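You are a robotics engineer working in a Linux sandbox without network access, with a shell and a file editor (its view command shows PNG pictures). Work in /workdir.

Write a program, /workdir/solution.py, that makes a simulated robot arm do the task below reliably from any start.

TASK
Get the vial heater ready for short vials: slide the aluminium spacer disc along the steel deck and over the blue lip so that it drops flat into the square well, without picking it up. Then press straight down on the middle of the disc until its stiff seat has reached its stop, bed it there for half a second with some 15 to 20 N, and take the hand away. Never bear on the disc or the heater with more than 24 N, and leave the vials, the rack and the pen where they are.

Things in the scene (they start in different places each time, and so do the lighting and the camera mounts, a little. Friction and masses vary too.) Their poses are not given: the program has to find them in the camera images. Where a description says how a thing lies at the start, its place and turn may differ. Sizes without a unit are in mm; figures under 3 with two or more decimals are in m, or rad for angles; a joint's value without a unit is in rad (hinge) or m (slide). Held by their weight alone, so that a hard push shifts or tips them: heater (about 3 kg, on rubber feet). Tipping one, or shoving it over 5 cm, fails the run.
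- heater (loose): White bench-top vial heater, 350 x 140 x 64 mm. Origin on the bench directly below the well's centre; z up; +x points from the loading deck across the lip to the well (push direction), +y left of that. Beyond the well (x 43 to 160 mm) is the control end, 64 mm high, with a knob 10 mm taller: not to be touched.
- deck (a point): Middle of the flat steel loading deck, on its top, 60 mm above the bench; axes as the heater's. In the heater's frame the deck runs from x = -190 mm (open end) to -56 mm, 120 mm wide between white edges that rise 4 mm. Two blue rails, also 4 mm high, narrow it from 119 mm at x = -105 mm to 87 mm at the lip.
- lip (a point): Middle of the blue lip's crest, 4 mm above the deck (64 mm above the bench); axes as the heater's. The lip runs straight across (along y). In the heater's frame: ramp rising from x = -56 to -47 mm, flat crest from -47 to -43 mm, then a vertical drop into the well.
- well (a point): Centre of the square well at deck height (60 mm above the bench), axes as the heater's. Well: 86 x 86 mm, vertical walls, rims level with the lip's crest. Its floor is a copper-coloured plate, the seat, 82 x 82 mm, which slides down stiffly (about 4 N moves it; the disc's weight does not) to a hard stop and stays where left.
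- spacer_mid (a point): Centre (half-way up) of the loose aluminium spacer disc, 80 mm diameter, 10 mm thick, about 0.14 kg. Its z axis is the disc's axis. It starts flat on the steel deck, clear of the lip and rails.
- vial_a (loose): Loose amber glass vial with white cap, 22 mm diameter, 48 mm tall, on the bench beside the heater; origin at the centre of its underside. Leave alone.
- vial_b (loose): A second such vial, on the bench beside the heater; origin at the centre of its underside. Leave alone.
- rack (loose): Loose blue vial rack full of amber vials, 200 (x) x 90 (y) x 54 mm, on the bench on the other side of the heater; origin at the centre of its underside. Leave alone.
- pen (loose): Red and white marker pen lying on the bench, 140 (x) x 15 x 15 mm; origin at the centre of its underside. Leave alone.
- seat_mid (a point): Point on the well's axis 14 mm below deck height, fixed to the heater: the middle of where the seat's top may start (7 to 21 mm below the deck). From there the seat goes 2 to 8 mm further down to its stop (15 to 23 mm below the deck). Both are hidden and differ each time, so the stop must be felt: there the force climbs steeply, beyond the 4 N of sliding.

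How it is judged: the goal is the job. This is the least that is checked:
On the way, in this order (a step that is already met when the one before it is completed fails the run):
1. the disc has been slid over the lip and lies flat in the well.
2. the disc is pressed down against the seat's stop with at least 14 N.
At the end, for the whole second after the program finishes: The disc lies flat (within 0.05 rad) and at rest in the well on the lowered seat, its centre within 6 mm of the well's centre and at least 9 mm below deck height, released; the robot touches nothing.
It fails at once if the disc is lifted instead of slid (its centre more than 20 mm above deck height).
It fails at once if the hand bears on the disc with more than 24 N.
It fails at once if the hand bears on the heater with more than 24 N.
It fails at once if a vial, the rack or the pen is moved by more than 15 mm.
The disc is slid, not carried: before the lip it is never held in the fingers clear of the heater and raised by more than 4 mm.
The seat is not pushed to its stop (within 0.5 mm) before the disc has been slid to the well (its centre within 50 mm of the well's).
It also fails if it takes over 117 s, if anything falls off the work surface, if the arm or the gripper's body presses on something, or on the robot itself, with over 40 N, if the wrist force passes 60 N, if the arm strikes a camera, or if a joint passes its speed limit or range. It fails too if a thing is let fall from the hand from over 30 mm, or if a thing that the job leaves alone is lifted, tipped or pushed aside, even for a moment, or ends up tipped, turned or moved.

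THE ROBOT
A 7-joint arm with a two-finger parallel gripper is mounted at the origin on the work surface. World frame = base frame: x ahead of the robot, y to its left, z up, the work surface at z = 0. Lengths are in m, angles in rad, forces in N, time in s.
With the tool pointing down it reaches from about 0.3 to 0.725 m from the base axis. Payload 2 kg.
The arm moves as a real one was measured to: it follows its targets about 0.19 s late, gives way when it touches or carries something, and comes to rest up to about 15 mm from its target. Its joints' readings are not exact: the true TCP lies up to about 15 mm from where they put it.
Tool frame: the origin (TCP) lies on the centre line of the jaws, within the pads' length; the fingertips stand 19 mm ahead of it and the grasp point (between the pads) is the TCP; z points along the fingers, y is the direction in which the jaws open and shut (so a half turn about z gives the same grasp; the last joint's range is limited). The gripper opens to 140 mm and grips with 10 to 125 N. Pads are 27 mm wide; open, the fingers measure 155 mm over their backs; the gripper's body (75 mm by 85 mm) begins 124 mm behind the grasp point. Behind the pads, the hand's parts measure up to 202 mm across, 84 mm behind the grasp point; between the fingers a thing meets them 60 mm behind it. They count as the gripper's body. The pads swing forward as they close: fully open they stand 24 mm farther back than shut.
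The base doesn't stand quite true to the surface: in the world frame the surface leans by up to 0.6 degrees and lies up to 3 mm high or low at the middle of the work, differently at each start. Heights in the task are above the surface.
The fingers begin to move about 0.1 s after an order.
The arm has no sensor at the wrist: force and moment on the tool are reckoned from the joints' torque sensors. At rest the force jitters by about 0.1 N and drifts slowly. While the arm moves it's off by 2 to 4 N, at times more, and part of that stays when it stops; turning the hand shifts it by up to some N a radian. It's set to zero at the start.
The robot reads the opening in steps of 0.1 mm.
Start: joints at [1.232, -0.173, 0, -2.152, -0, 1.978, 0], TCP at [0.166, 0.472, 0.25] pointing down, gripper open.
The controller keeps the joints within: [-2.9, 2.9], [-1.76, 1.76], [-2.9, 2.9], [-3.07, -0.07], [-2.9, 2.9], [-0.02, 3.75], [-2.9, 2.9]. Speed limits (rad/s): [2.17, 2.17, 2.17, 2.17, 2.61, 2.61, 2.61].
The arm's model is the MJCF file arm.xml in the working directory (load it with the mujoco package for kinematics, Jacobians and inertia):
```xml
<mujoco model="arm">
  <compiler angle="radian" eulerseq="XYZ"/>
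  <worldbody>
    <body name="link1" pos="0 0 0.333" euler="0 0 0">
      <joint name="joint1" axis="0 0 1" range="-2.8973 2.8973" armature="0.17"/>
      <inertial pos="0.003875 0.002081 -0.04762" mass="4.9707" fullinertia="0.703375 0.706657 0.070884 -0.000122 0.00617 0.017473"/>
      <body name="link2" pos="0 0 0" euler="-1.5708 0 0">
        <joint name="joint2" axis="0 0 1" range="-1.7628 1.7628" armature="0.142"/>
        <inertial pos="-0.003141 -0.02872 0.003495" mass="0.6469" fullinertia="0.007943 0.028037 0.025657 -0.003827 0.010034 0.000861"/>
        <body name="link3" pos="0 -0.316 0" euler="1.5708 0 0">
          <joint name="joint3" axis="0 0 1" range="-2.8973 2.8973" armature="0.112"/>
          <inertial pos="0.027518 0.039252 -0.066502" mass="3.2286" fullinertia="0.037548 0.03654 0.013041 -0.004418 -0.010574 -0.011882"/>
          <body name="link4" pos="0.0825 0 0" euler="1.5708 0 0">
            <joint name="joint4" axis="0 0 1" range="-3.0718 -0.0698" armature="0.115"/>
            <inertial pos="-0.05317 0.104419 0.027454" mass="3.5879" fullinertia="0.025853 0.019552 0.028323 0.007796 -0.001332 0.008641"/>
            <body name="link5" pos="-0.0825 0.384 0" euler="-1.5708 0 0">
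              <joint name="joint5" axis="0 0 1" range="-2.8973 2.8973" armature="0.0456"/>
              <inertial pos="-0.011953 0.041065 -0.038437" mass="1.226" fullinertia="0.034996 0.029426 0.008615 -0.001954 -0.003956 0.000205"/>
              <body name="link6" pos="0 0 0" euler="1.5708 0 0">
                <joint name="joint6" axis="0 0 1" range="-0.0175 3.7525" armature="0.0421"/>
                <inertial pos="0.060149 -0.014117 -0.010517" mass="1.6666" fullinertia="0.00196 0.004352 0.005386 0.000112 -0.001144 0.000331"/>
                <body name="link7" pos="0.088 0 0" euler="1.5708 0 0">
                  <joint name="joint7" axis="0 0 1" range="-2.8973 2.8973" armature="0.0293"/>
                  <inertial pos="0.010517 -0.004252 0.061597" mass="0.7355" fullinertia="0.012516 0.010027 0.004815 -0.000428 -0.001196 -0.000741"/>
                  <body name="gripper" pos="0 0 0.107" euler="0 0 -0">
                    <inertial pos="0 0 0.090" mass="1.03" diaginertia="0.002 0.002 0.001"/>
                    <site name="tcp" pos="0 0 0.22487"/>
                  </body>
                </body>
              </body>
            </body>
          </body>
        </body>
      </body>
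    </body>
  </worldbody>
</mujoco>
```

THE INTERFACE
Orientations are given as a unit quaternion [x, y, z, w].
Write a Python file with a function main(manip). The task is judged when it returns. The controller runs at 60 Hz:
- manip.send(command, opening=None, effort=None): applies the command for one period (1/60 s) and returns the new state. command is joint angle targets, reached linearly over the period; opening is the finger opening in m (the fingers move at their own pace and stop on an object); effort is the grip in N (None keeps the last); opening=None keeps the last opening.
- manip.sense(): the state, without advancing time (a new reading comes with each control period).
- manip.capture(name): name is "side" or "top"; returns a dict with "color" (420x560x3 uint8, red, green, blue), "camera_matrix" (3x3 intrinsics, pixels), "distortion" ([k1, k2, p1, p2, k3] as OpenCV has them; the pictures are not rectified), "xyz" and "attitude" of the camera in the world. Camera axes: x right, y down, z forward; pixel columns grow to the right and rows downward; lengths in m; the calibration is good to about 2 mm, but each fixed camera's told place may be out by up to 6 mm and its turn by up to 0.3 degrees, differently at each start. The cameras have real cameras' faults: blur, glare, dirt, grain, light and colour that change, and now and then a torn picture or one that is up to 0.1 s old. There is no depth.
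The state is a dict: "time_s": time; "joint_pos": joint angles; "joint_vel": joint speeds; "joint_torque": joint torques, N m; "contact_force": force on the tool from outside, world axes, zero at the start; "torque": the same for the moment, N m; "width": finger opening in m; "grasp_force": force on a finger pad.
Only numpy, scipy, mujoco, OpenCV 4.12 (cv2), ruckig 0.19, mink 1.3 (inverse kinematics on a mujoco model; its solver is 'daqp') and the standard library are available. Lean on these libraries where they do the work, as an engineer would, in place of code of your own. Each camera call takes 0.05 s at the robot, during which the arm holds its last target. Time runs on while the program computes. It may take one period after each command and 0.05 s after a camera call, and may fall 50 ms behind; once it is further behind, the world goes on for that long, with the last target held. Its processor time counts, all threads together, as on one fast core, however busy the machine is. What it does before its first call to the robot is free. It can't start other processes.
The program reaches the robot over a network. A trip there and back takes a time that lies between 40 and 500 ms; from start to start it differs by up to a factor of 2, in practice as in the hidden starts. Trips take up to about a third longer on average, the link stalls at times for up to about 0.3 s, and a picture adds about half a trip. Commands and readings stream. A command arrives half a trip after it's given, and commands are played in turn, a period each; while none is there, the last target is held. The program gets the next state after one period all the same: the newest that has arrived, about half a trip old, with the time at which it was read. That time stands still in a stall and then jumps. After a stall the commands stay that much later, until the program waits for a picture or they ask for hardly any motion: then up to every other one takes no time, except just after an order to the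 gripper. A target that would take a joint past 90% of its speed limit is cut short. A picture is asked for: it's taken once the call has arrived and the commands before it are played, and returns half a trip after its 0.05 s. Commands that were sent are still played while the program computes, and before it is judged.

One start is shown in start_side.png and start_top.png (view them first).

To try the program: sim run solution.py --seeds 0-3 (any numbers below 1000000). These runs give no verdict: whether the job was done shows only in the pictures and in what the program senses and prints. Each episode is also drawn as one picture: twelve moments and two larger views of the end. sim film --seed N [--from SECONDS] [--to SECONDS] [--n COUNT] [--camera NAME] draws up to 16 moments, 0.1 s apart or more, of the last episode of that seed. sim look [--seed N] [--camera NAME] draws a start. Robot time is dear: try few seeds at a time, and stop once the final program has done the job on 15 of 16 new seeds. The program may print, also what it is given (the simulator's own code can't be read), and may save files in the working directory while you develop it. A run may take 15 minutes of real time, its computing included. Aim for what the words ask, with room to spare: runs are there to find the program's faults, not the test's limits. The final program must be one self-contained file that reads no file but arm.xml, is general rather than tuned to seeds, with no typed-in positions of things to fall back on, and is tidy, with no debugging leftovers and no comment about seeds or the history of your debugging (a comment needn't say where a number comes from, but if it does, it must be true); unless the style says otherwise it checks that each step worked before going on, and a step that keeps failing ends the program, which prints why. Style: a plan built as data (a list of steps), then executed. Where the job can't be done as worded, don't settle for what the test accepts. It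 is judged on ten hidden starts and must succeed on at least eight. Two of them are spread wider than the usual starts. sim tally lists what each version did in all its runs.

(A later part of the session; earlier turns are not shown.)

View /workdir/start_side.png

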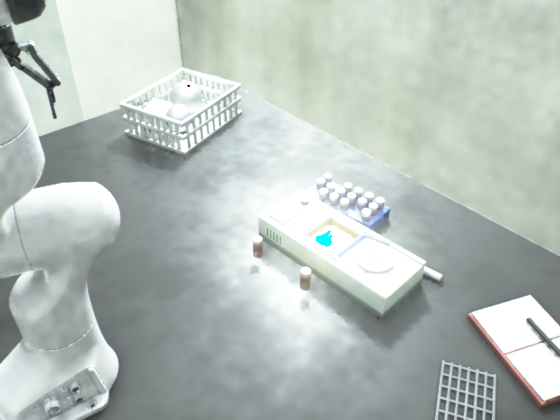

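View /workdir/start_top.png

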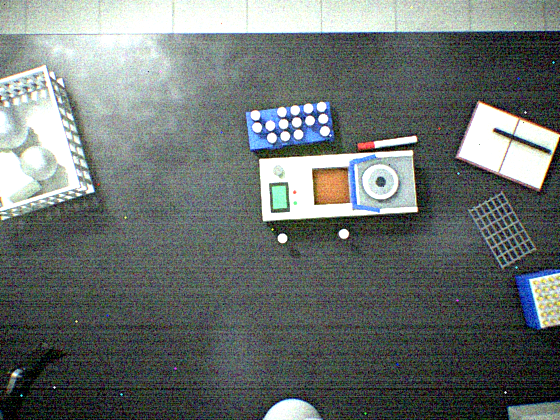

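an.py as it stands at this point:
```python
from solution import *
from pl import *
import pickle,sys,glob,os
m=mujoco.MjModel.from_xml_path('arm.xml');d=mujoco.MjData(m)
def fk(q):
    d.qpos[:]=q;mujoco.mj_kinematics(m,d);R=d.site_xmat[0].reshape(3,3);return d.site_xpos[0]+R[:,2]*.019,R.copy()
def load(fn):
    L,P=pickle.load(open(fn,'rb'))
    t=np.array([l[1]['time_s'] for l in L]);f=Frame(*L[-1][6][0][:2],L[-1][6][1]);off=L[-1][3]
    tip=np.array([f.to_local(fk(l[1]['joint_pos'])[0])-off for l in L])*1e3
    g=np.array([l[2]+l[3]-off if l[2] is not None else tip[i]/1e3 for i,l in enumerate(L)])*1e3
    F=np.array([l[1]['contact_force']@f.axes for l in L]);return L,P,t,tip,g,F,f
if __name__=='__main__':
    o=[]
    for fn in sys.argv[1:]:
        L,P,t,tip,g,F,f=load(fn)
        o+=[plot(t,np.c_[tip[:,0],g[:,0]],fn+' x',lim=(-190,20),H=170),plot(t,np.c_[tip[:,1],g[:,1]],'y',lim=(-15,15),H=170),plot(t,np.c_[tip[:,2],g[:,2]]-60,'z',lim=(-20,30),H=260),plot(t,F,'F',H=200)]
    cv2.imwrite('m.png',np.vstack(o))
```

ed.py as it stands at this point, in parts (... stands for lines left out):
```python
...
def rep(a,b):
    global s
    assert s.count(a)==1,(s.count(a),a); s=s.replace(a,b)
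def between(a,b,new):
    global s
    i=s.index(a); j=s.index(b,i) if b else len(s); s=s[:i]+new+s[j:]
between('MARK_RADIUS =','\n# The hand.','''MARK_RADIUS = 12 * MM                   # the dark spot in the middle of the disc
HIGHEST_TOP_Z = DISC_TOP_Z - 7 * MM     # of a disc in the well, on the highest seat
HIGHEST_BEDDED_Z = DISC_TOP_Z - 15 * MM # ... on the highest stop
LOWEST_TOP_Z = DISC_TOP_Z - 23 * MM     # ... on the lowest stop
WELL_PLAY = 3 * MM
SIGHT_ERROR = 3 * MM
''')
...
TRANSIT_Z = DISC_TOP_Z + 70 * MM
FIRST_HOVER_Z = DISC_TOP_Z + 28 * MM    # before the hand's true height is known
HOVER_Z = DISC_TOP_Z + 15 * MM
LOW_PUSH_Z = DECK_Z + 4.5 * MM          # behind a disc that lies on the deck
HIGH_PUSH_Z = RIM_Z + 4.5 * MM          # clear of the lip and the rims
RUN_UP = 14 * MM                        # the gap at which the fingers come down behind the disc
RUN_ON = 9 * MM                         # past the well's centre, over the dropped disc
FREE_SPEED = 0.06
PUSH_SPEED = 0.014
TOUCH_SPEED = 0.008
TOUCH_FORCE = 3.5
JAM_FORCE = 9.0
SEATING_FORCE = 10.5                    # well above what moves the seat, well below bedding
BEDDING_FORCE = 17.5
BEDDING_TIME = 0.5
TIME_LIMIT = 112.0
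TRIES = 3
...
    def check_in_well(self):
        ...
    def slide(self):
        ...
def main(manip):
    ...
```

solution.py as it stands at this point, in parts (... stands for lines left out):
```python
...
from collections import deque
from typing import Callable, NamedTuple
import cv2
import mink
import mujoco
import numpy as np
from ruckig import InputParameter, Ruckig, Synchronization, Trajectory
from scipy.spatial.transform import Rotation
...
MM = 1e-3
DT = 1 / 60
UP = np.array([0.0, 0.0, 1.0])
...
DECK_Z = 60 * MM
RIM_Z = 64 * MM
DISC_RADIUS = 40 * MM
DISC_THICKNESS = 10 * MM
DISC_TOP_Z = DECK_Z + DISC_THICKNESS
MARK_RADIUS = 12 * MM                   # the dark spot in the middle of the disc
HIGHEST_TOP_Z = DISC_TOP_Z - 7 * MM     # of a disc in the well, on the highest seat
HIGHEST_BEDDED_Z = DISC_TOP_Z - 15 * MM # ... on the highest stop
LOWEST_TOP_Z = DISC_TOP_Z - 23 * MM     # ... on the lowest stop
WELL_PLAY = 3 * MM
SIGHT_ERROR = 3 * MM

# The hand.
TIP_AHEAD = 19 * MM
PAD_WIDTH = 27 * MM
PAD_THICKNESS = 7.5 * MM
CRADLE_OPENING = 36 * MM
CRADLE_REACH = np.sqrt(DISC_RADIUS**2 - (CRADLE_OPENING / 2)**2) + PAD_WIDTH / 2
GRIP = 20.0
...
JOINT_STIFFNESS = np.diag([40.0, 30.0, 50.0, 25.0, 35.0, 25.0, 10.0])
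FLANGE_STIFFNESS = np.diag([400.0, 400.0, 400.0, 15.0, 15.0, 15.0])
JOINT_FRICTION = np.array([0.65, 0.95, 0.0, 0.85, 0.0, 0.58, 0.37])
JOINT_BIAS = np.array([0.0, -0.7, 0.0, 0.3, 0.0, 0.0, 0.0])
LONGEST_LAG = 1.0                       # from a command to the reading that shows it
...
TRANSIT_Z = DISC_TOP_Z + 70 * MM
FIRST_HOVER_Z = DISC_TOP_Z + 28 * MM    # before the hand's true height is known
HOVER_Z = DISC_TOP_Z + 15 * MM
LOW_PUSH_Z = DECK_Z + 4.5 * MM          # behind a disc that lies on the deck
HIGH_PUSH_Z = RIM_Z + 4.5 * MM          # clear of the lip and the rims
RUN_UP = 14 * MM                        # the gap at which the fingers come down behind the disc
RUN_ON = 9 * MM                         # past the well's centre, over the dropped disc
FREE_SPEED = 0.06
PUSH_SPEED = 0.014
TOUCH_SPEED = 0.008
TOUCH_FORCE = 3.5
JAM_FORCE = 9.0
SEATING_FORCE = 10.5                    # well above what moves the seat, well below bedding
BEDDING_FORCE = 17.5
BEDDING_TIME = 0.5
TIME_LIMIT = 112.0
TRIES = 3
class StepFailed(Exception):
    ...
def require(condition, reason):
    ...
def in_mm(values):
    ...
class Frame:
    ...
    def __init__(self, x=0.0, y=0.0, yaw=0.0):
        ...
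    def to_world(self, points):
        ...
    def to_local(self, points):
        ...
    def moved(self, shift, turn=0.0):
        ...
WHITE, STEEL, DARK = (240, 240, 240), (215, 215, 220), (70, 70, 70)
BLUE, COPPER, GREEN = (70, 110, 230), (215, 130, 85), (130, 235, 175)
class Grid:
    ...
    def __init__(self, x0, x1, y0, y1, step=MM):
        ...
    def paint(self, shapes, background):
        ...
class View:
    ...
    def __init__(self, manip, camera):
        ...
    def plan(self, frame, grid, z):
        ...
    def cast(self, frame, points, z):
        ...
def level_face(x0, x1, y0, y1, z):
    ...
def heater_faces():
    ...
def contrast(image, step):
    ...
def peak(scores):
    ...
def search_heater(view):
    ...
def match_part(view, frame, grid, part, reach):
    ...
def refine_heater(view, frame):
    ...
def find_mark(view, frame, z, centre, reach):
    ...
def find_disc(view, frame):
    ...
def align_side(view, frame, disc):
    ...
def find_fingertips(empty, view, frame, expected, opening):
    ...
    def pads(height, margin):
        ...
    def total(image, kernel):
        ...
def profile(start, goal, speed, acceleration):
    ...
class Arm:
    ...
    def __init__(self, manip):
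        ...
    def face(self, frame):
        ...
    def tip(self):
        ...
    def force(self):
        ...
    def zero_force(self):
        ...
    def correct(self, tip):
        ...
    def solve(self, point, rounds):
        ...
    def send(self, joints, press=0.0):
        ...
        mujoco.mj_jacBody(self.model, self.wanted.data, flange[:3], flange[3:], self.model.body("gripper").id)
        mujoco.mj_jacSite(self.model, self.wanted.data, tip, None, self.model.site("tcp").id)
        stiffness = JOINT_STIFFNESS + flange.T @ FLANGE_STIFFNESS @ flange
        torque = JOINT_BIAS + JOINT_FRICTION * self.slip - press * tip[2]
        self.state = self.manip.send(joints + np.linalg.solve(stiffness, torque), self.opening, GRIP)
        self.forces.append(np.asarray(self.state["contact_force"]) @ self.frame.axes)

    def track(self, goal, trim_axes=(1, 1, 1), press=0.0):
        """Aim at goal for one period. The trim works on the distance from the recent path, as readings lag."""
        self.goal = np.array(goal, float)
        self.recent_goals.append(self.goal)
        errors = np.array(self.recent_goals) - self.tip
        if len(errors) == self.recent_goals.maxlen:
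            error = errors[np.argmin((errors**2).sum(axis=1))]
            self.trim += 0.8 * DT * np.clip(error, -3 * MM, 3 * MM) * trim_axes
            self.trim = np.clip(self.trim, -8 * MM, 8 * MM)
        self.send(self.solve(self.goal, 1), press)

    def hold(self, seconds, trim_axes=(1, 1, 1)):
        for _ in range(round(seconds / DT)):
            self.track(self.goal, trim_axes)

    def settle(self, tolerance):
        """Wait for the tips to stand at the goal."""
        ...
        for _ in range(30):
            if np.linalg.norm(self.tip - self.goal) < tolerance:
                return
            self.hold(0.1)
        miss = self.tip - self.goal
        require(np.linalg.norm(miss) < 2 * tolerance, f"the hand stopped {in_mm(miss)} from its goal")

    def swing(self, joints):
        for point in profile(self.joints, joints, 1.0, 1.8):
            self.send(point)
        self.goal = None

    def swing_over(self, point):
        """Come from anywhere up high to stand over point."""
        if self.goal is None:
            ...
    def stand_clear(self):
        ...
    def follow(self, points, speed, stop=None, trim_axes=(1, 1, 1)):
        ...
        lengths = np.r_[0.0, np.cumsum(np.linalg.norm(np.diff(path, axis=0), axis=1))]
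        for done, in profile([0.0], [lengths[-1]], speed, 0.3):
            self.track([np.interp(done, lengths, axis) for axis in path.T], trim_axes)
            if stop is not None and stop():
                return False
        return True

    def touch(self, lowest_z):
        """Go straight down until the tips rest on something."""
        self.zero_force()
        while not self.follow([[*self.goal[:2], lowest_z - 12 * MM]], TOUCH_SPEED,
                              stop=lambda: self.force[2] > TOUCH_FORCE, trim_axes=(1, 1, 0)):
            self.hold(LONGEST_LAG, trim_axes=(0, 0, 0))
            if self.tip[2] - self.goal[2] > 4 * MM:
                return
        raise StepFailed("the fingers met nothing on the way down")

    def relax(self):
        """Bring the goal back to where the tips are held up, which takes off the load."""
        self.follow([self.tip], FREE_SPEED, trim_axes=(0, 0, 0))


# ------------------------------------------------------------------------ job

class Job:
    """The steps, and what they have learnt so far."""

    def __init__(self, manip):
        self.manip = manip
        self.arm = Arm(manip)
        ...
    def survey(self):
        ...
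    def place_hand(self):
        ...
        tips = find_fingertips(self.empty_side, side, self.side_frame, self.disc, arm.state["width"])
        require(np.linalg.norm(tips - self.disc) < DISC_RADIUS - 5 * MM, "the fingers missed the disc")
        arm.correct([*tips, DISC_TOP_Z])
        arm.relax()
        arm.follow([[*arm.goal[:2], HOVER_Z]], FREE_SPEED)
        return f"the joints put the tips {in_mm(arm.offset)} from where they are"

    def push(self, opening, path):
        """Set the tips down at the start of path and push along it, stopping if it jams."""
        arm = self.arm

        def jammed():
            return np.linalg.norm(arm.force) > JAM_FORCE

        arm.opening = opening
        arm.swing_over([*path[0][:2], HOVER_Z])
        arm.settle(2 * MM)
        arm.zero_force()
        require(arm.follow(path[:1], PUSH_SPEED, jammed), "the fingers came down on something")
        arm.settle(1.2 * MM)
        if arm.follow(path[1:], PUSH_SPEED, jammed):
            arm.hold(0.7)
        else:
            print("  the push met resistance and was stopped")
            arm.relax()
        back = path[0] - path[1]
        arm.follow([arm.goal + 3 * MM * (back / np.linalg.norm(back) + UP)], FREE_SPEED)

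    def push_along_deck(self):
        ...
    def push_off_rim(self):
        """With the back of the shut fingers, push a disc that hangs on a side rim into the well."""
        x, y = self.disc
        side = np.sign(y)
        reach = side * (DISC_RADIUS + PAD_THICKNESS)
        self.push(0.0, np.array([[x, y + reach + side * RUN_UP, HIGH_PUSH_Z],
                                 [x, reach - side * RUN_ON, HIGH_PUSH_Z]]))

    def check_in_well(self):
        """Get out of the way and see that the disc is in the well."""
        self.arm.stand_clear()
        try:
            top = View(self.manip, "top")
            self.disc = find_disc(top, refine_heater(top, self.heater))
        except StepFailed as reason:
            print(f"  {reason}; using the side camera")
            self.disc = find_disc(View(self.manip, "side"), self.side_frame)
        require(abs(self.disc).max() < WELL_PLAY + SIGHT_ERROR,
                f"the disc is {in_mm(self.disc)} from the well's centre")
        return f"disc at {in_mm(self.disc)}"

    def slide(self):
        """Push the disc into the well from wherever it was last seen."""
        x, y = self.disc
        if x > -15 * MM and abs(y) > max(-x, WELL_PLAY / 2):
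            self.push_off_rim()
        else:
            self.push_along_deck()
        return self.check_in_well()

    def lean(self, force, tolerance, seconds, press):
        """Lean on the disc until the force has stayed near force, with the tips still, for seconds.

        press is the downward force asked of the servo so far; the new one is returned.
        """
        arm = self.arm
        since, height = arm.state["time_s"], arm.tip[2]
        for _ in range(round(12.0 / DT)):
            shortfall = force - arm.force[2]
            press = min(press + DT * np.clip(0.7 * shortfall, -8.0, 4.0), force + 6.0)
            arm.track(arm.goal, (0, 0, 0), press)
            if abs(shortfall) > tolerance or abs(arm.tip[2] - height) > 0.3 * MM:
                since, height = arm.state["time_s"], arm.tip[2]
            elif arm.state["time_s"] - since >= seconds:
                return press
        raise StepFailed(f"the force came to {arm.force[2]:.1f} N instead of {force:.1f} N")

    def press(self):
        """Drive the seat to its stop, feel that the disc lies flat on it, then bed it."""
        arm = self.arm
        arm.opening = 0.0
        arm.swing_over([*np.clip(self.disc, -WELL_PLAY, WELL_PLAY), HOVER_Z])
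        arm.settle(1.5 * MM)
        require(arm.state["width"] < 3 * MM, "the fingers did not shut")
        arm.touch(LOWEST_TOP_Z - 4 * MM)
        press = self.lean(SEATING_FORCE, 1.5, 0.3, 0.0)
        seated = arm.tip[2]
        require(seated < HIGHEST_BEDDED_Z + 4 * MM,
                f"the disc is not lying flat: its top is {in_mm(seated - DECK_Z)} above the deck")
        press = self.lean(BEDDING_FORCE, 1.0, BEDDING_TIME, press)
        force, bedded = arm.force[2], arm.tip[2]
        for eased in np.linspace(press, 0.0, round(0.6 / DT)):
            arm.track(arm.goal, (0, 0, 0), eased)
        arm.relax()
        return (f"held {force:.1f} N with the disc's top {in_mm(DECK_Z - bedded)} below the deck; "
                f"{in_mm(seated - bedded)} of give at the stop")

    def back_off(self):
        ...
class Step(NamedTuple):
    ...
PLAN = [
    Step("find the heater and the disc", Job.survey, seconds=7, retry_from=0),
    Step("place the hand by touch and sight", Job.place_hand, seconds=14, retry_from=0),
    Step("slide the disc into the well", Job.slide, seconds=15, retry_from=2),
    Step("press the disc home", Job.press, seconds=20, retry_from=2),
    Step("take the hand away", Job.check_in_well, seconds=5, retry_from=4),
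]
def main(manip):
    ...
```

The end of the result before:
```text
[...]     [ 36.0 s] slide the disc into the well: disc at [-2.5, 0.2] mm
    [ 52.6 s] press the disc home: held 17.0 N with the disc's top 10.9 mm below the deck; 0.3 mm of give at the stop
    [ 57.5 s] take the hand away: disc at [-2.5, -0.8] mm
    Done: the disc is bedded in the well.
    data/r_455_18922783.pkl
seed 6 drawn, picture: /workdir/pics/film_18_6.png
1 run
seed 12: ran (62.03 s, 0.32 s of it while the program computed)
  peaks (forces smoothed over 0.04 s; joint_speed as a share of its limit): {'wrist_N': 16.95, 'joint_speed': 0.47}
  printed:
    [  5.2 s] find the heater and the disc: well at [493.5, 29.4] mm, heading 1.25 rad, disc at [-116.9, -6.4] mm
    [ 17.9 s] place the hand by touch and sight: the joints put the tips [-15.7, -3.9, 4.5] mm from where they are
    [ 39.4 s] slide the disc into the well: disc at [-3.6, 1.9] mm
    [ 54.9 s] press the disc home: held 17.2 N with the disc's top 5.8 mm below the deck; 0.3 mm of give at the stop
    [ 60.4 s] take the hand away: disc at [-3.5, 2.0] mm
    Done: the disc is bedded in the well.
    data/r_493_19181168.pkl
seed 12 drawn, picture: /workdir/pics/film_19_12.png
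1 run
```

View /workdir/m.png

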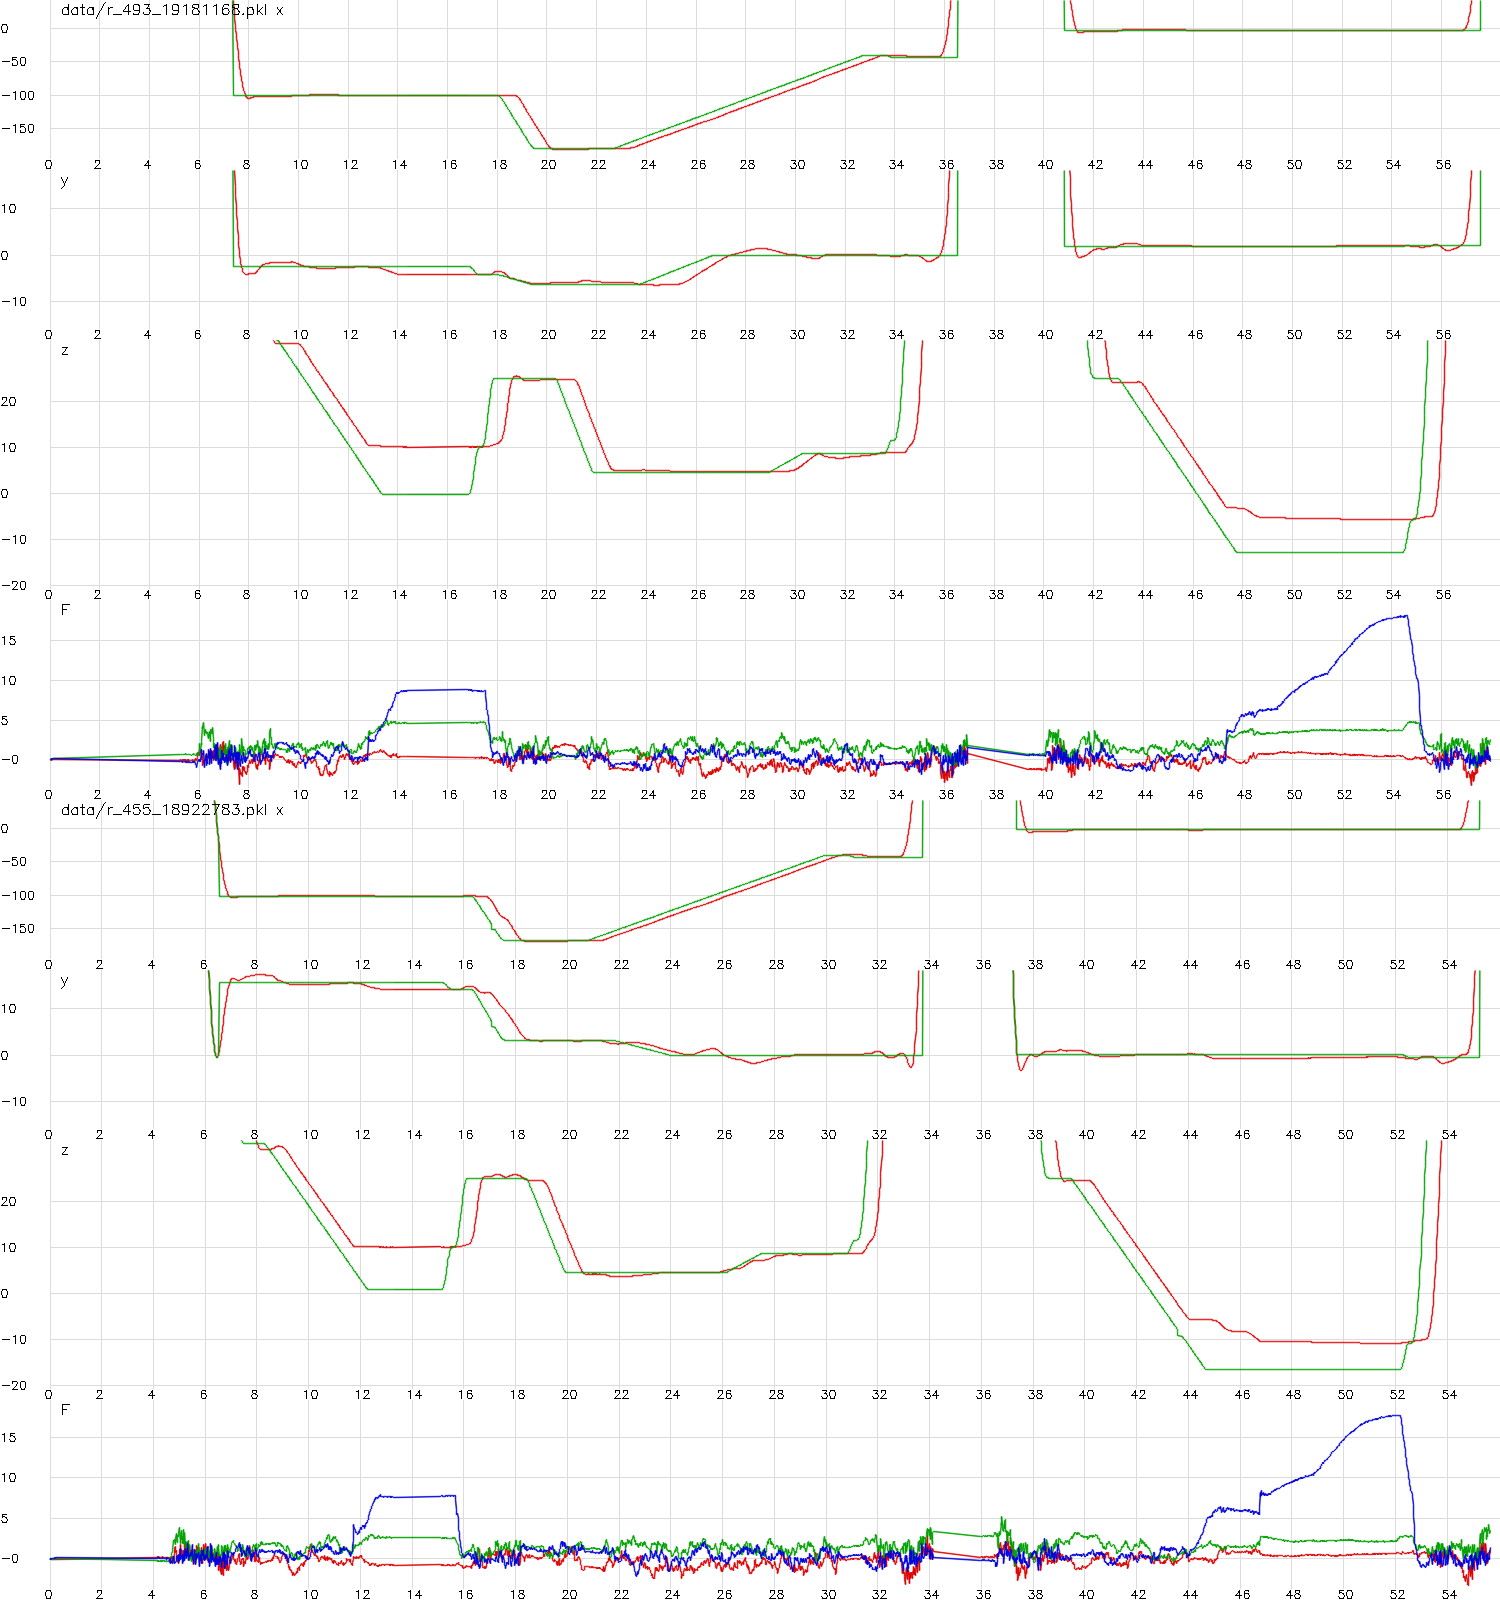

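```bash
cd /workdir; inj(){ cat solution.py wrap.py > $1; cat >> $1 <<E
_p=Job.push; _n=[0]
def _push(s,o,path):
    _n[0]+=1
    if _n[0]==1: $2
    return _p(s,o,path)
Job.push=_push
E
}
inj i1.py "path[-1,0]-=14*MM"; inj i2.py "path[2:,1]+=13*MM"; sim run i1.py --seeds 6; sim run i2.py --seeds 12; python an.py $(ls -t data/r_* | head -2)
```

View /workdir/m.png

```text
seed 6: ran (85.53 s, 0.42 s of it while the program computed)
  peaks (forces smoothed over 0.04 s; joint_speed as a share of its limit): {'wrist_N': 17.56, 'joint_speed': 0.48}
  printed:
    [  4.1 s] find the heater and the disc: well at [455.9, -21.4] mm, heading 1.45 rad, disc at [-105.2, 3.2] mm
    [ 16.2 s] place the hand by touch and sight: the joints put the tips [-3.7, -5.4, 5.6] mm from where they are
    [ 35.0 s] slide the disc into the well: disc at [-3.5, -0.7] mm
    [ 45.1 s] press the disc home failed: the disc is not lying flat: its top is 6.7 mm above the deck
    [ 62.8 s] slide the disc into the well: disc at [-2.5, -0.8] mm
    [ 79.0 s] press the disc home: held 17.0 N with the disc's top 10.9 mm below the deck; 0.3 mm of give at the stop
    [ 83.9 s] take the hand away: disc at [-2.3, -1.8] mm
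    Done: the disc is bedded in the well.
    data/r_455_19409449.pkl
seed 6 drawn, picture: /workdir/pics/film_20_6.png
1 run
seed 12: ran (62.76 s, 0.49 s of it while the program computed)
  peaks (forces smoothed over 0.04 s; joint_speed as a share of its limit): {'wrist_N': 18.04, 'joint_speed': 0.47}
  printed:
    [  5.5 s] find the heater and the disc: well at [493.5, 29.4] mm, heading 1.25 rad, disc at [-116.9, -6.4] mm
    [ 18.1 s] place the hand by touch and sight: the joints put the tips [-7.5, -8.7, 4.5] mm from where they are
    [ 39.7 s] slide the disc into the well: disc at [0.8, -2.2] mm
    [ 55.7 s] press the disc home: held 17.2 N with the disc's top 5.8 mm below the deck; 0.3 mm of give at the stop
    [ 61.2 s] take the hand away: disc at [0.8, -2.2] mm
    Done: the disc is bedded in the well.
    data/r_493_19580922.pkl
seed 12 drawn, picture: /workdir/pics/film_21_12.png
1 run
```

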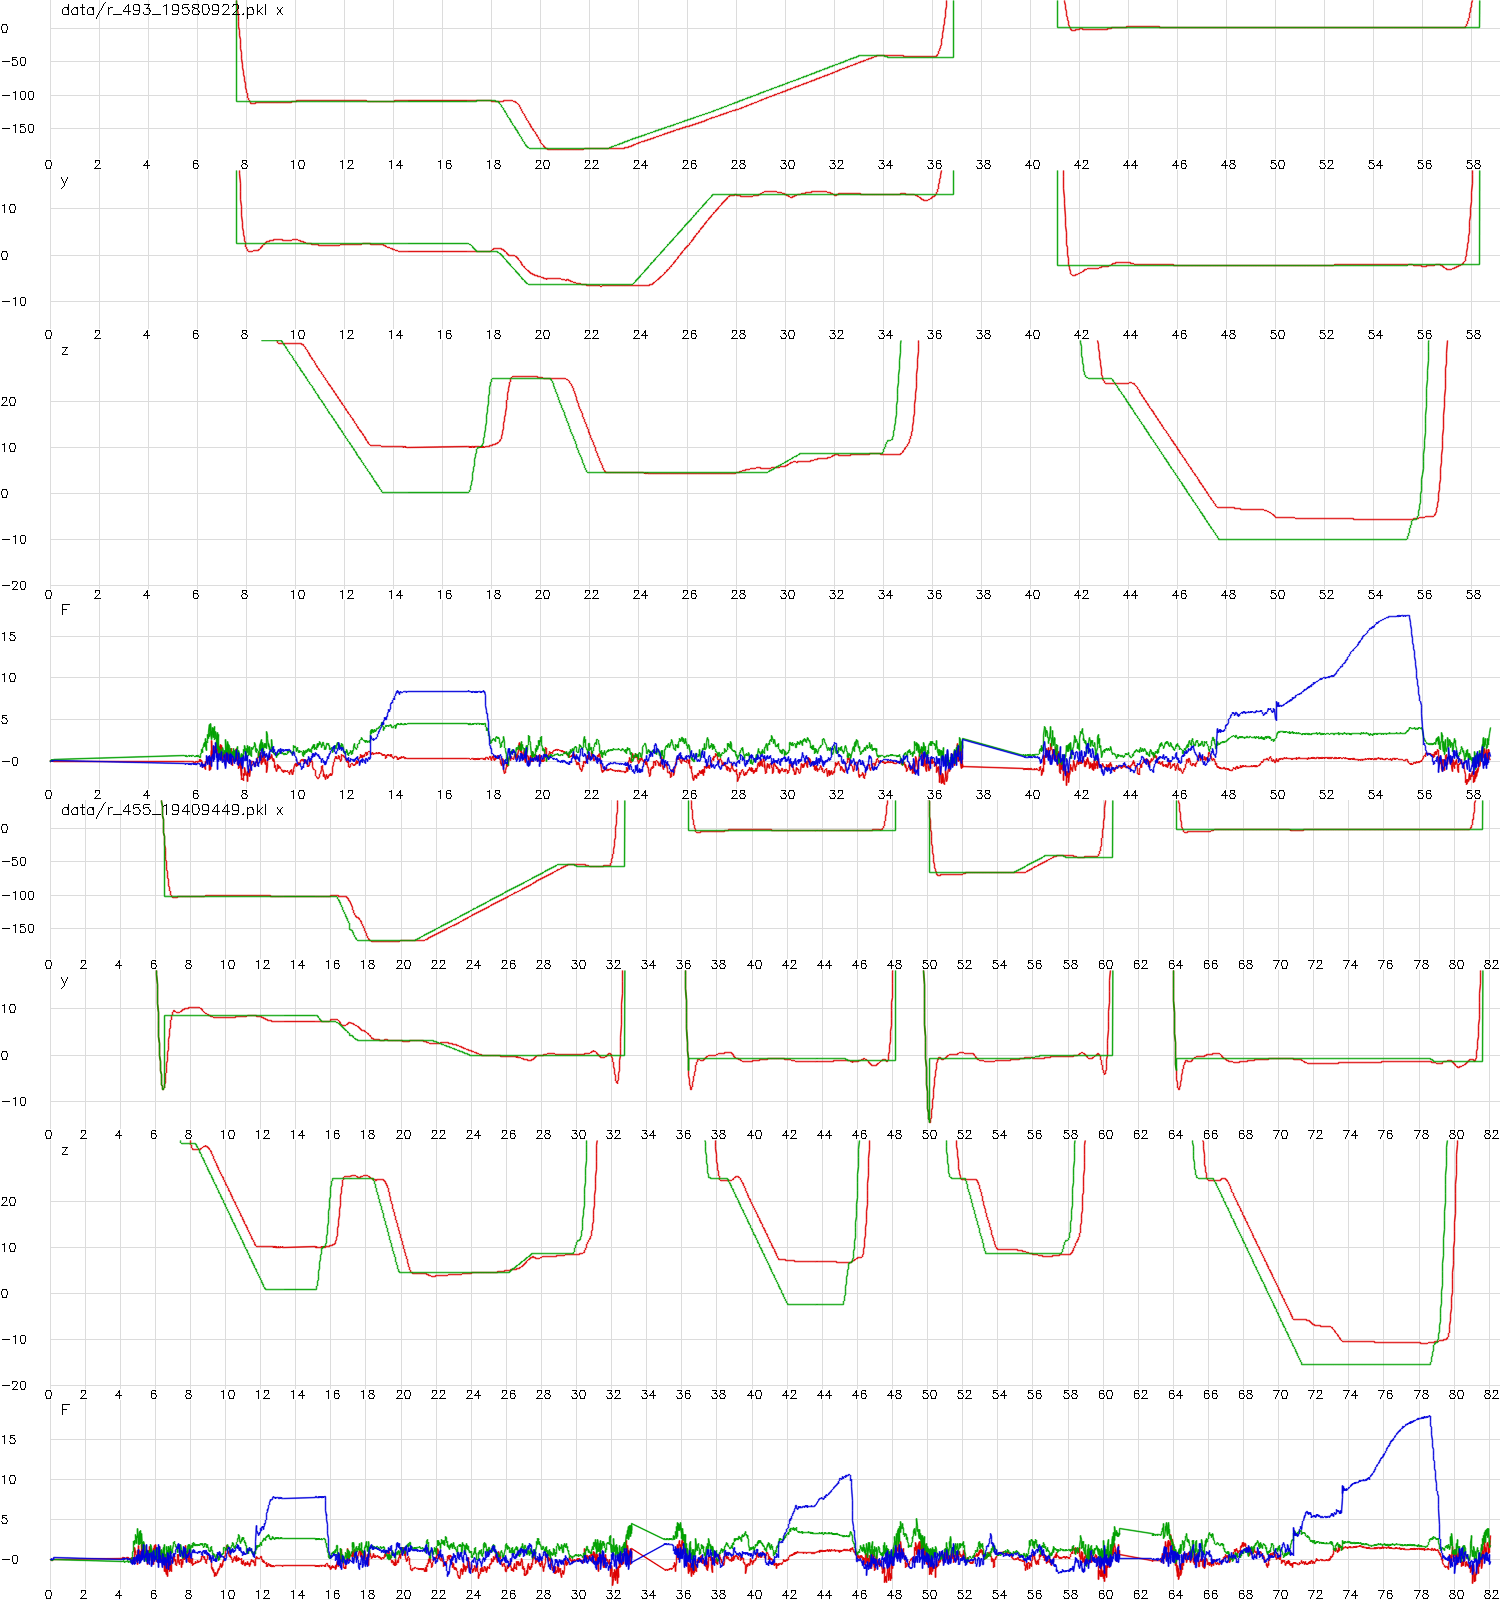

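```bash
cd /workdir; cat > ed2.py <<'E'
exec(open('ed.py').read().split("between('MARK_RADIUS")[0])
between('    def push(self, opening','    def check_in_well','''    def push_path(self):
        """The tips' path that cradles the disc, centres it before the lip and runs on until it has dropped."""
        x, y = self.disc
        centred = max(x + 10 * MM, -75 * MM)
        climb = [-44 * MM, -26 * MM]    # the fingers rise as the disc tips over the crest
        xs = np.unique([x - RUN_UP, x, centred, *climb, RUN_ON])
        xs = xs[xs >= x - RUN_UP]
        ys = np.interp(xs, [x, centred], [y, 0.0])
        zs = np.interp(xs, climb, [LOW_PUSH_Z, HIGH_PUSH_Z])
        return np.c_[xs - CRADLE_REACH, ys, zs]

    def slide(self):
        """Push the disc into the well from wherever it was last seen."""
        arm = self.arm
        start, *path = self.push_path()

        def jammed():
            return np.linalg.norm(arm.force) > JAM_FORCE

        arm.opening = CRADLE_OPENING
        arm.swing_over([*start[:2], HOVER_Z])
        arm.settle(2 * MM)
        arm.zero_force()
        require(arm.follow([start], PUSH_SPEED, jammed), "the fingers came down on something")
        arm.settle(1.5 * MM)
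        if arm.follow(path, PUSH_SPEED, jammed):
            arm.hold(0.7)
        else:
            print("  the push met resistance and was stopped")
            arm.relax()
        arm.follow([arm.goal + [-3 * MM, 0.0, 3 * MM]], FREE_SPEED)
        return self.check_in_well()

''')
i=s.rindex('    def slide(self):'); s=s[:i]+s[s.index('    def lean'):]
between('    def touch(self','    def relax','''    def touch(self, lowest_z):
        """Go straight down until the tips rest on something.

        The force reading can rise in free air, so the tips must also have stopped short.
        """
        def pressing():
            return self.goal[2] < armed_z and self.force[2] > TOUCH_FORCE

        self.zero_force()
        armed_z = self.goal[2]
        while not self.follow([[*self.goal[:2], lowest_z - 12 * MM]], TOUCH_SPEED, pressing, (1, 1, 0)):
            self.hold(LONGEST_LAG, NO_TRIM)
            if self.tip[2] - self.goal[2] > 4 * MM:
                return
            armed_z = self.goal[2] - 3 * MM
        raise StepFailed("the fingers met nothing on the way down")

''')
s=s.replace('trim_axes=(0, 0, 0)','trim_axes=NO_TRIM').replace('arm.goal, (0, 0, 0)','arm.goal, NO_TRIM').replace('trim_axes=(1, 1, 1)','trim_axes=FULL_TRIM').replace('(1, 1, 0)','LEVEL_TRIM')
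rep('shows it\n','shows it\nFULL_TRIM, LEVEL_TRIM, NO_TRIM = (1, 1, 1), (1, 1, 0), (0, 0, 0)\n')
rep('''        self.goal = np.array(goal, float)
        self.recent_goals.append''','''        joints = self.solve(goal, 1)
        self.goal = np.array(goal, float)
        self.recent_goals.append''')
rep('self.send(self.solve(self.goal, 1), press)','self.send(joints, press)')
rep('''HIGHEST_BEDDED_Z = DISC_TOP_Z - 15 * MM # ... on the highest stop''','''HIGH_STOP_TOP_Z = DISC_TOP_Z - 15 * MM  # ... on the highest stop''')
s=s.replace('HIGHEST_BEDDED_Z','HIGH_STOP_TOP_Z')
rep('''    def swing(self, joints):
''','''    def swing(self, joints):
        """Move in joint space, well above the bench."""
''')
open('solution.py','w').write(s)
E
python ed2.py; sed -n '1,75p;265,600p' solution.py; awk 'length>115' solution.py; sim run solution.py --seeds 119
```

```text
"""Slide the spacer disc into the vial heater's well and bed it on the seat.

The top camera finds the heater and the disc. The hand is then placed in the
heater's frame: a touch on the disc gives its height, and the side camera shows
where the fingertips stand. Two half-open fingers cradle the disc's rim and
steer it over the lip; the shut fingers press it home. See PLAN at the end.

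Units are m, rad, N and s. Points are in the heater's frame unless named world.
"""
from collections import deque
from typing import Callable, NamedTuple

import cv2
import mink
import mujoco
import numpy as np
from ruckig import InputParameter, Ruckig, Synchronization, Trajectory
from scipy.spatial.transform import Rotation

cv2.setNumThreads(1)

MM = 1e-3
DT = 1 / 60
UP = np.array([0.0, 0.0, 1.0])

# The heater and the disc.
DECK_Z = 60 * MM
RIM_Z = 64 * MM
DISC_RADIUS = 40 * MM
DISC_THICKNESS = 10 * MM
DISC_TOP_Z = DECK_Z + DISC_THICKNESS
MARK_RADIUS = 12 * MM                   # the dark spot in the middle of the disc
HIGHEST_TOP_Z = DISC_TOP_Z - 7 * MM     # of a disc in the well, on the highest seat
HIGH_STOP_TOP_Z = DISC_TOP_Z - 15 * MM  # ... on the highest stop
LOWEST_TOP_Z = DISC_TOP_Z - 23 * MM     # ... on the lowest stop
WELL_PLAY = 3 * MM
SIGHT_ERROR = 3 * MM

# The hand.
TIP_AHEAD = 19 * MM
PAD_WIDTH = 27 * MM
PAD_THICKNESS = 7.5 * MM
CRADLE_OPENING = 36 * MM
CRADLE_REACH = np.sqrt(DISC_RADIUS**2 - (CRADLE_OPENING / 2)**2) + PAD_WIDTH / 2
GRIP = 20.0

# The arm's servo: a spring at each joint and one at the flange, and dry friction.
JOINT_STIFFNESS = np.diag([40.0, 30.0, 50.0, 25.0, 35.0, 25.0, 10.0])
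FLANGE_STIFFNESS = np.diag([400.0, 400.0, 400.0, 15.0, 15.0, 15.0])
JOINT_FRICTION = np.array([0.65, 0.95, 0.0, 0.85, 0.0, 0.58, 0.37])
JOINT_BIAS = np.array([0.0, -0.7, 0.0, 0.3, 0.0, 0.0, 0.0])
LONGEST_LAG = 1.0                       # from a command to the reading that shows it
FULL_TRIM, LEVEL_TRIM, NO_TRIM = (1, 1, 1), (1, 1, 0), (0, 0, 0)

# The job. Heights are those of the fingertips.
TRANSIT_Z = DISC_TOP_Z + 70 * MM
FIRST_HOVER_Z = DISC_TOP_Z + 28 * MM    # before the hand's true height is known
HOVER_Z = DISC_TOP_Z + 15 * MM
LOW_PUSH_Z = DECK_Z + 4.5 * MM          # behind a disc that lies on the deck
HIGH_PUSH_Z = RIM_Z + 4.5 * MM          # clear of the lip and the rims
RUN_UP = 14 * MM                        # the gap at which the fingers come down behind the disc
RUN_ON = 9 * MM                         # past the well's centre, over the dropped disc
FREE_SPEED = 0.06
PUSH_SPEED = 0.014
TOUCH_SPEED = 0.008
TOUCH_FORCE = 3.5
JAM_FORCE = 9.0
SEATING_FORCE = 10.5                    # well above what moves the seat, well below bedding
BEDDING_FORCE = 17.5
BEDDING_TIME = 0.5
TIME_LIMIT = 112.0
TRIES = 3


class StepFailed(Exception):
    """The heater's frame as the side camera has it: the two cameras' errors differ."""
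    mark, score = find_mark(view, frame, DISC_TOP_Z, disc, (28 * MM, 28 * MM))
    if score > 0.8:
        return frame.moved(mark - disc)
    grid = Grid(-0.23, 0.2, -0.11, 0.11, 2 * MM)
    whole = (abs(grid.x + 0.015) < 0.182) & (abs(grid.y) < 0.078)
    shift, score = match_part(view, frame, grid, whole, 28 * MM)
    require(score > 0.25, "the side camera does not show the heater")
    return frame.moved(shift)


def find_fingertips(empty, view, frame, expected, opening):
    """The point (x, y) midway between the fingertips as they stand on the disc.

    Each pixel is taken as a blend of the empty scene and the fingers' dark
    grey, and the pads' outline is slid to where it explains the blend best.
    """
    half, reach = 60 * MM, 34 * MM
    around = frame.moved(expected)
    patch = Grid(-half, half, -half, half)
    area = Grid(-half - reach, half + reach, -half - reach, half + reach)

    def pads(height, margin):
        x, y = PAD_WIDTH / 2 + margin, PAD_THICKNESS / 2 + margin
        box = np.array([[i, j, DISC_TOP_Z + k] for i in (-x, x) for j in (-y, y) for k in (0, height)])
        centres = [[0, side * (opening + PAD_THICKNESS) / 2, 0] for side in (1, -1)]
        outlines = [view.cast(around, box + centre, DISC_TOP_Z).astype(np.float32) for centre in centres]
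        return patch.paint([(cv2.convexHull(o)[:, 0], (255,) * 3) for o in outlines], (0,) * 3)[..., 0] / 255

    cover = cv2.GaussianBlur(pads(45 * MM, 0.0), None, 1.5)
    window = pads(16 * MM, 7 * MM)
    before, after = (v.plan(around, area, DISC_TOP_Z).mean(axis=2) for v in (empty, view))
    before *= np.median((after + 1) / (before + 1))
    darkened = after < 0.75 * before
    require(darkened.sum() > cover.sum() / 4, "the side camera does not show the fingers")
    finger = np.percentile(after[darkened], 35)
    span = np.maximum(before - finger, 1.0)
    blend = np.clip((before - after) / span, 0, 1)
    weight = np.minimum(span, np.median(span[darkened]))**2

    def total(image, kernel):
        return cv2.matchTemplate(image.astype(np.float32), kernel * window, cv2.TM_CCORR)

    misfit = total(weight * blend**2, 1) - 2 * total(weight * blend, cover) + total(weight, cover**2)
    place, score = peak(1 - misfit / total(weight, cover**2))
    require(score > 0.4, "the side camera does not show the fingertips clearly")
    return expected + place * MM - reach


# ------------------------------------------------------------------------ arm

def profile(start, goal, speed, acceleration):
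    """The points, a period apart, of a smooth straight move from rest to rest."""
    n = len(start)
    request, trajectory = InputParameter(n), Trajectory(n)
    request.current_position, request.target_position = list(start), list(goal)
    request.max_velocity, request.max_acceleration = [speed] * n, [acceleration] * n
    request.max_jerk = [8 * acceleration] * n
    request.synchronization = Synchronization.Phase
    Ruckig(n).calculate(request, trajectory)
    for t in np.arange(DT, trajectory.duration + DT, DT):
        yield np.array(trajectory.at_time(min(t, trajectory.duration))[0])


class Arm:
    """Steers the point between the fingertips, with the hand pointing down.

    The servo is soft and its joints rub, so each target is set off from the
    wanted pose by what the springs need to beat friction and make any wanted
    force. A slow trim takes out the error that remains.
    """

    def __init__(self, manip):
        self.manip = manip
        self.model = mujoco.MjModel.from_xml_path("arm.xml")
        self.model.site("tcp").pos[2] += TIP_AHEAD
        self.wanted = mink.Configuration(self.model)
        self.measured = mink.Configuration(self.model)
        self.tip_task = mink.FrameTask("tcp", "site", position_cost=1.0, orientation_cost=0.3)
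        self.elbow_task = mink.PostureTask(self.model, cost=np.eye(7)[2])
        self.elbow_task.set_target(np.zeros(7))
        self.limits = [mink.ConfigurationLimit(self.model)]

        self.state = manip.sense()
        self.home = np.array(self.state["joint_pos"])
        self.joints = self.home.copy()
        self.frame = Frame()            # the frame in which points are given
        self.attitude = None
        self.offset = np.zeros(3)       # where the joints put the tips, less where they are
        self.trim = np.zeros(3)
        self.slip = np.zeros(7)         # the way each joint last turned, -1 to 1
        self.goal = None
        self.recent_goals = deque(maxlen=round(LONGEST_LAG / DT))
        self.forces = deque([np.zeros(3)], maxlen=round(1.0 / DT))
        self.zero = np.zeros(3)
        self.opening = None

    def face(self, frame):
        """Work in frame, with the jaws opening along its y, whichever way twists the wrist less."""
        self.frame = frame
        bearing = np.arctan2(frame.origin[1], frame.origin[0])
        yaw = bearing + (frame.yaw - bearing + np.pi / 2) % np.pi - np.pi / 2
        self.attitude = mink.SO3.from_z_radians(yaw) @ mink.SO3.from_x_radians(np.pi)

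    @property
    def tip(self):
        self.measured.update(np.array(self.state["joint_pos"]))
        return self.frame.to_local(self.measured.data.site("tcp").xpos) - self.offset

    @property
    def force(self):
        """The force on the hand over the last 0.1 s, since it was last zeroed."""
        return np.mean(list(self.forces)[-6:], axis=0) - self.zero

    def zero_force(self):
        self.zero = np.mean(self.forces, axis=0)

    def correct(self, tip):
        """Learn that the tips are now truly at tip."""
        error = self.tip - tip
        self.offset += error
        self.goal = self.goal - error
        self.recent_goals.clear()

    def solve(self, point, rounds):
        world = self.frame.to_world(point + self.offset + self.trim)
        self.tip_task.set_target(mink.SE3.from_rotation_and_translation(self.attitude, world))
        self.wanted.update(self.joints)
        for _ in range(rounds):
            step = mink.solve_ik(self.wanted, [self.tip_task, self.elbow_task], 1.0, "daqp",
                                 damping=1e-5, limits=self.limits)
            self.wanted.integrate_inplace(step / max(1.0, abs(step).max() / 0.2), 1.0)
        miss = np.linalg.norm(self.wanted.data.site("tcp").xpos - world)
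        require(miss < 2 * MM, "the heater is out of the arm's reach")
        return self.wanted.q

    def send(self, joints, press=0.0):
        """Hold joints for one period, leaning down with the force press."""
        self.slip = np.clip(self.slip + (joints - self.joints) / 1e-3, -1, 1)
        self.joints = joints
        self.wanted.update(joints)
        flange, tip = np.zeros((6, 7)), np.zeros((3, 7))
        mujoco.mj_jacBody(self.model, self.wanted.data, flange[:3], flange[3:], self.model.body("gripper").id)
        mujoco.mj_jacSite(self.model, self.wanted.data, tip, None, self.model.site("tcp").id)
        stiffness = JOINT_STIFFNESS + flange.T @ FLANGE_STIFFNESS @ flange
        torque = JOINT_BIAS + JOINT_FRICTION * self.slip - press * tip[2]
        self.state = self.manip.send(joints + np.linalg.solve(stiffness, torque), self.opening, GRIP)
        self.forces.append(np.asarray(self.state["contact_force"]) @ self.frame.axes)

    def track(self, goal, trim_axes=FULL_TRIM, press=0.0):
        """Aim at goal for one period. The trim works on the distance from the recent path, as readings lag."""
        joints = self.solve(goal, 1)
        self.goal = np.array(goal, float)
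        self.recent_goals.append(self.goal)
        errors = np.array(self.recent_goals) - self.tip
        if len(errors) == self.recent_goals.maxlen:
            error = errors[np.argmin((errors**2).sum(axis=1))]
            self.trim += 0.8 * DT * np.clip(error, -3 * MM, 3 * MM) * trim_axes
            self.trim = np.clip(self.trim, -8 * MM, 8 * MM)
        self.send(joints, press)

    def hold(self, seconds, trim_axes=FULL_TRIM):
        for _ in range(round(seconds / DT)):
            self.track(self.goal, trim_axes)

    def settle(self, tolerance):
        """Wait for the tips to stand at the goal."""
        self.hold(0.7)
        for _ in range(30):
            if np.linalg.norm(self.tip - self.goal) < tolerance:
                return
            self.hold(0.1)
        miss = self.tip - self.goal
        require(np.linalg.norm(miss) < 2 * tolerance, f"the hand stopped {in_mm(miss)} from its goal")

    def swing(self, joints):
        """Move in joint space, well above the bench."""
        for point in profile(self.joints, joints, 1.0, 1.8):
            self.send(point)
        self.goal = None

    def swing_over(self, point):
        """Come from anywhere up high to stand over point."""
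        if self.goal is None:
            above = np.array([*point[:2], TRANSIT_Z])
            self.swing(self.solve(above, 40))
            self.goal = above
            self.recent_goals.clear()
        self.follow([point], FREE_SPEED)

    def stand_clear(self):
        """Rise, and swing out of both cameras' view of the heater."""
        if self.goal is not None:
            self.follow([[*self.goal[:2], TRANSIT_Z]], 2 * FREE_SPEED)
            bearing = np.arctan2(self.frame.origin[1], self.frame.origin[0])
            self.swing(np.r_[bearing + 0.7, self.home[1:6], self.joints[6]])
        for _ in range(round(0.4 / DT)):
            self.send(self.joints)

    def follow(self, points, speed, stop=None, trim_axes=FULL_TRIM):
        """Move along straight lines through points. Returns False if stop() cut that short."""
        path = np.vstack([self.goal, points])
        lengths = np.r_[0.0, np.cumsum(np.linalg.norm(np.diff(path, axis=0), axis=1))]
        for done, in profile([0.0], [lengths[-1]], speed, 0.3):
            self.track([np.interp(done, lengths, axis) for axis in path.T], trim_axes)
            if stop is not None and stop():
                return False
        return True

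    def touch(self, lowest_z):
        """Go straight down until the tips rest on something.

        The force reading can rise in free air, so the tips must also have stopped short.
        """
        def pressing():
            return self.goal[2] < armed_z and self.force[2] > TOUCH_FORCE

        self.zero_force()
        armed_z = self.goal[2]
        while not self.follow([[*self.goal[:2], lowest_z - 12 * MM]], TOUCH_SPEED, pressing, LEVEL_TRIM):
            self.hold(LONGEST_LAG, NO_TRIM)
            if self.tip[2] - self.goal[2] > 4 * MM:
                return
            armed_z = self.goal[2] - 3 * MM
        raise StepFailed("the fingers met nothing on the way down")

    def relax(self):
        """Bring the goal back to where the tips are held up, which takes off the load."""
        self.follow([self.tip], FREE_SPEED, trim_axes=NO_TRIM)


# ------------------------------------------------------------------------ job

class Job:
    """The steps, and what they have learnt so far."""

    def __init__(self, manip):
        self.manip = manip
        self.arm = Arm(manip)
        self.heater = None
        self.disc = None
        self.empty_side = None
        self.side_frame = None

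    def survey(self):
        """Find the heater and the disc from above, or from the side if glare hides them."""
        self.arm.stand_clear()
        top = View(self.manip, "top")
        self.empty_side = View(self.manip, "side")
        try:
            self.heater = refine_heater(top, search_heater(top))
            self.disc = find_disc(top, self.heater)
        except StepFailed as reason:
            print(f"  {reason}; using the side camera")
            self.heater = refine_heater(self.empty_side, search_heater(self.empty_side))
            self.disc = find_disc(self.empty_side, self.heater)
        self.side_frame = align_side(self.empty_side, self.heater, self.disc)
        self.arm.face(self.heater)
        return (f"well at {in_mm(self.heater.origin[:2])}, heading {self.heater.yaw:.2f} rad, "
                f"disc at {in_mm(self.disc)}")

    def place_hand(self):
        """Rest the fingers lightly on the disc and see where they stand."""
        arm = self.arm
        arm.opening = CRADLE_OPENING
        arm.swing_over([*self.disc, FIRST_HOVER_Z])
        arm.settle(3 * MM)
        arm.touch(DISC_TOP_Z - 22 * MM)
        side = View(self.manip, "side")
        tips = find_fingertips(self.empty_side, side, self.side_frame, self.disc, arm.state["width"])
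        require(np.linalg.norm(tips - self.disc) < DISC_RADIUS - 5 * MM, "the fingers missed the disc")
        arm.correct([*tips, DISC_TOP_Z])
        arm.relax()
        arm.follow([[*arm.goal[:2], HOVER_Z]], FREE_SPEED)
        return f"the joints put the tips {in_mm(arm.offset)} from where they are"

    def push_path(self):
        """The tips' path that cradles the disc, centres it before the lip and runs on until it has dropped."""
        x, y = self.disc
        centred = max(x + 10 * MM, -75 * MM)
        climb = [-44 * MM, -26 * MM]    # the fingers rise as the disc tips over the crest
        xs = np.unique([x - RUN_UP, x, centred, *climb, RUN_ON])
        xs = xs[xs >= x - RUN_UP]
        ys = np.interp(xs, [x, centred], [y, 0.0])
        zs = np.interp(xs, climb, [LOW_PUSH_Z, HIGH_PUSH_Z])
        return np.c_[xs - CRADLE_REACH, ys, zs]

    def slide(self):
        """Push the disc into the well from wherever it was last seen."""
        arm = self.arm
        start, *path = self.push_path()

        def jammed():
            return np.linalg.norm(arm.force) > JAM_FORCE

        arm.opening = CRADLE_OPENING
        arm.swing_over([*start[:2], HOVER_Z])
        arm.settle(2 * MM)
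        arm.zero_force()
        require(arm.follow([start], PUSH_SPEED, jammed), "the fingers came down on something")
        arm.settle(1.5 * MM)
        if arm.follow(path, PUSH_SPEED, jammed):
            arm.hold(0.7)
        else:
            print("  the push met resistance and was stopped")
            arm.relax()
        arm.follow([arm.goal + [-3 * MM, 0.0, 3 * MM]], FREE_SPEED)
        return self.check_in_well()

    def check_in_well(self):
        """Get out of the way and see that the disc is in the well."""
        self.arm.stand_clear()
        try:
            top = View(self.manip, "top")
            self.disc = find_disc(top, refine_heater(top, self.heater))
        except StepFailed as reason:
            print(f"  {reason}; using the side camera")
            self.disc = find_disc(View(self.manip, "side"), self.side_frame)
        require(abs(self.disc).max() < WELL_PLAY + SIGHT_ERROR,
                f"the disc is {in_mm(self.disc)} from the well's centre")
        return f"disc at {in_mm(self.disc)}"

    def lean(self, force, tolerance, seconds, press):
        """Lean on the disc until the force has stayed near force, with the tips still, for seconds.

        press is the downward force asked of the servo so far; the new one is returned.
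        """
        arm = self.arm
        since, height = arm.state["time_s"], arm.tip[2]
        for _ in range(round(12.0 / DT)):
            shortfall = force - arm.force[2]
            press = min(press + DT * np.clip(0.7 * shortfall, -8.0, 4.0), force + 6.0)
            arm.track(arm.goal, NO_TRIM, press)
            if abs(shortfall) > tolerance or abs(arm.tip[2] - height) > 0.3 * MM:
                since, height = arm.state["time_s"], arm.tip[2]
            elif arm.state["time_s"] - since >= seconds:
seed 119: ran (63.89 s, 0.26 s of it while the program computed)
  peaks (forces smoothed over 0.04 s; joint_speed as a share of its limit): {'wrist_N': 16.07, 'joint_speed': 0.5}
  printed:
    [  5.2 s] find the heater and the disc: well at [698.7, 147.1] mm, heading 1.22 rad, disc at [-109.0, -11.7] mm
    [ 18.1 s] place the hand by touch and sight: the joints put the tips [-14.5, -10.6, 3.8] mm from where they are
    [ 40.4 s] slide the disc into the well: disc at [1.0, 1.1] mm
    [ 56.8 s] press the disc home: held 17.2 N with the disc's top 12.6 mm below the deck; 0.4 mm of give at the stop
    [ 62.3 s] take the hand away: disc at [0.9, 1.0] mm
    Done: the disc is bedded in the well.
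seed 119 drawn, picture: /workdir/pics/film_22_119.png
1 run
```

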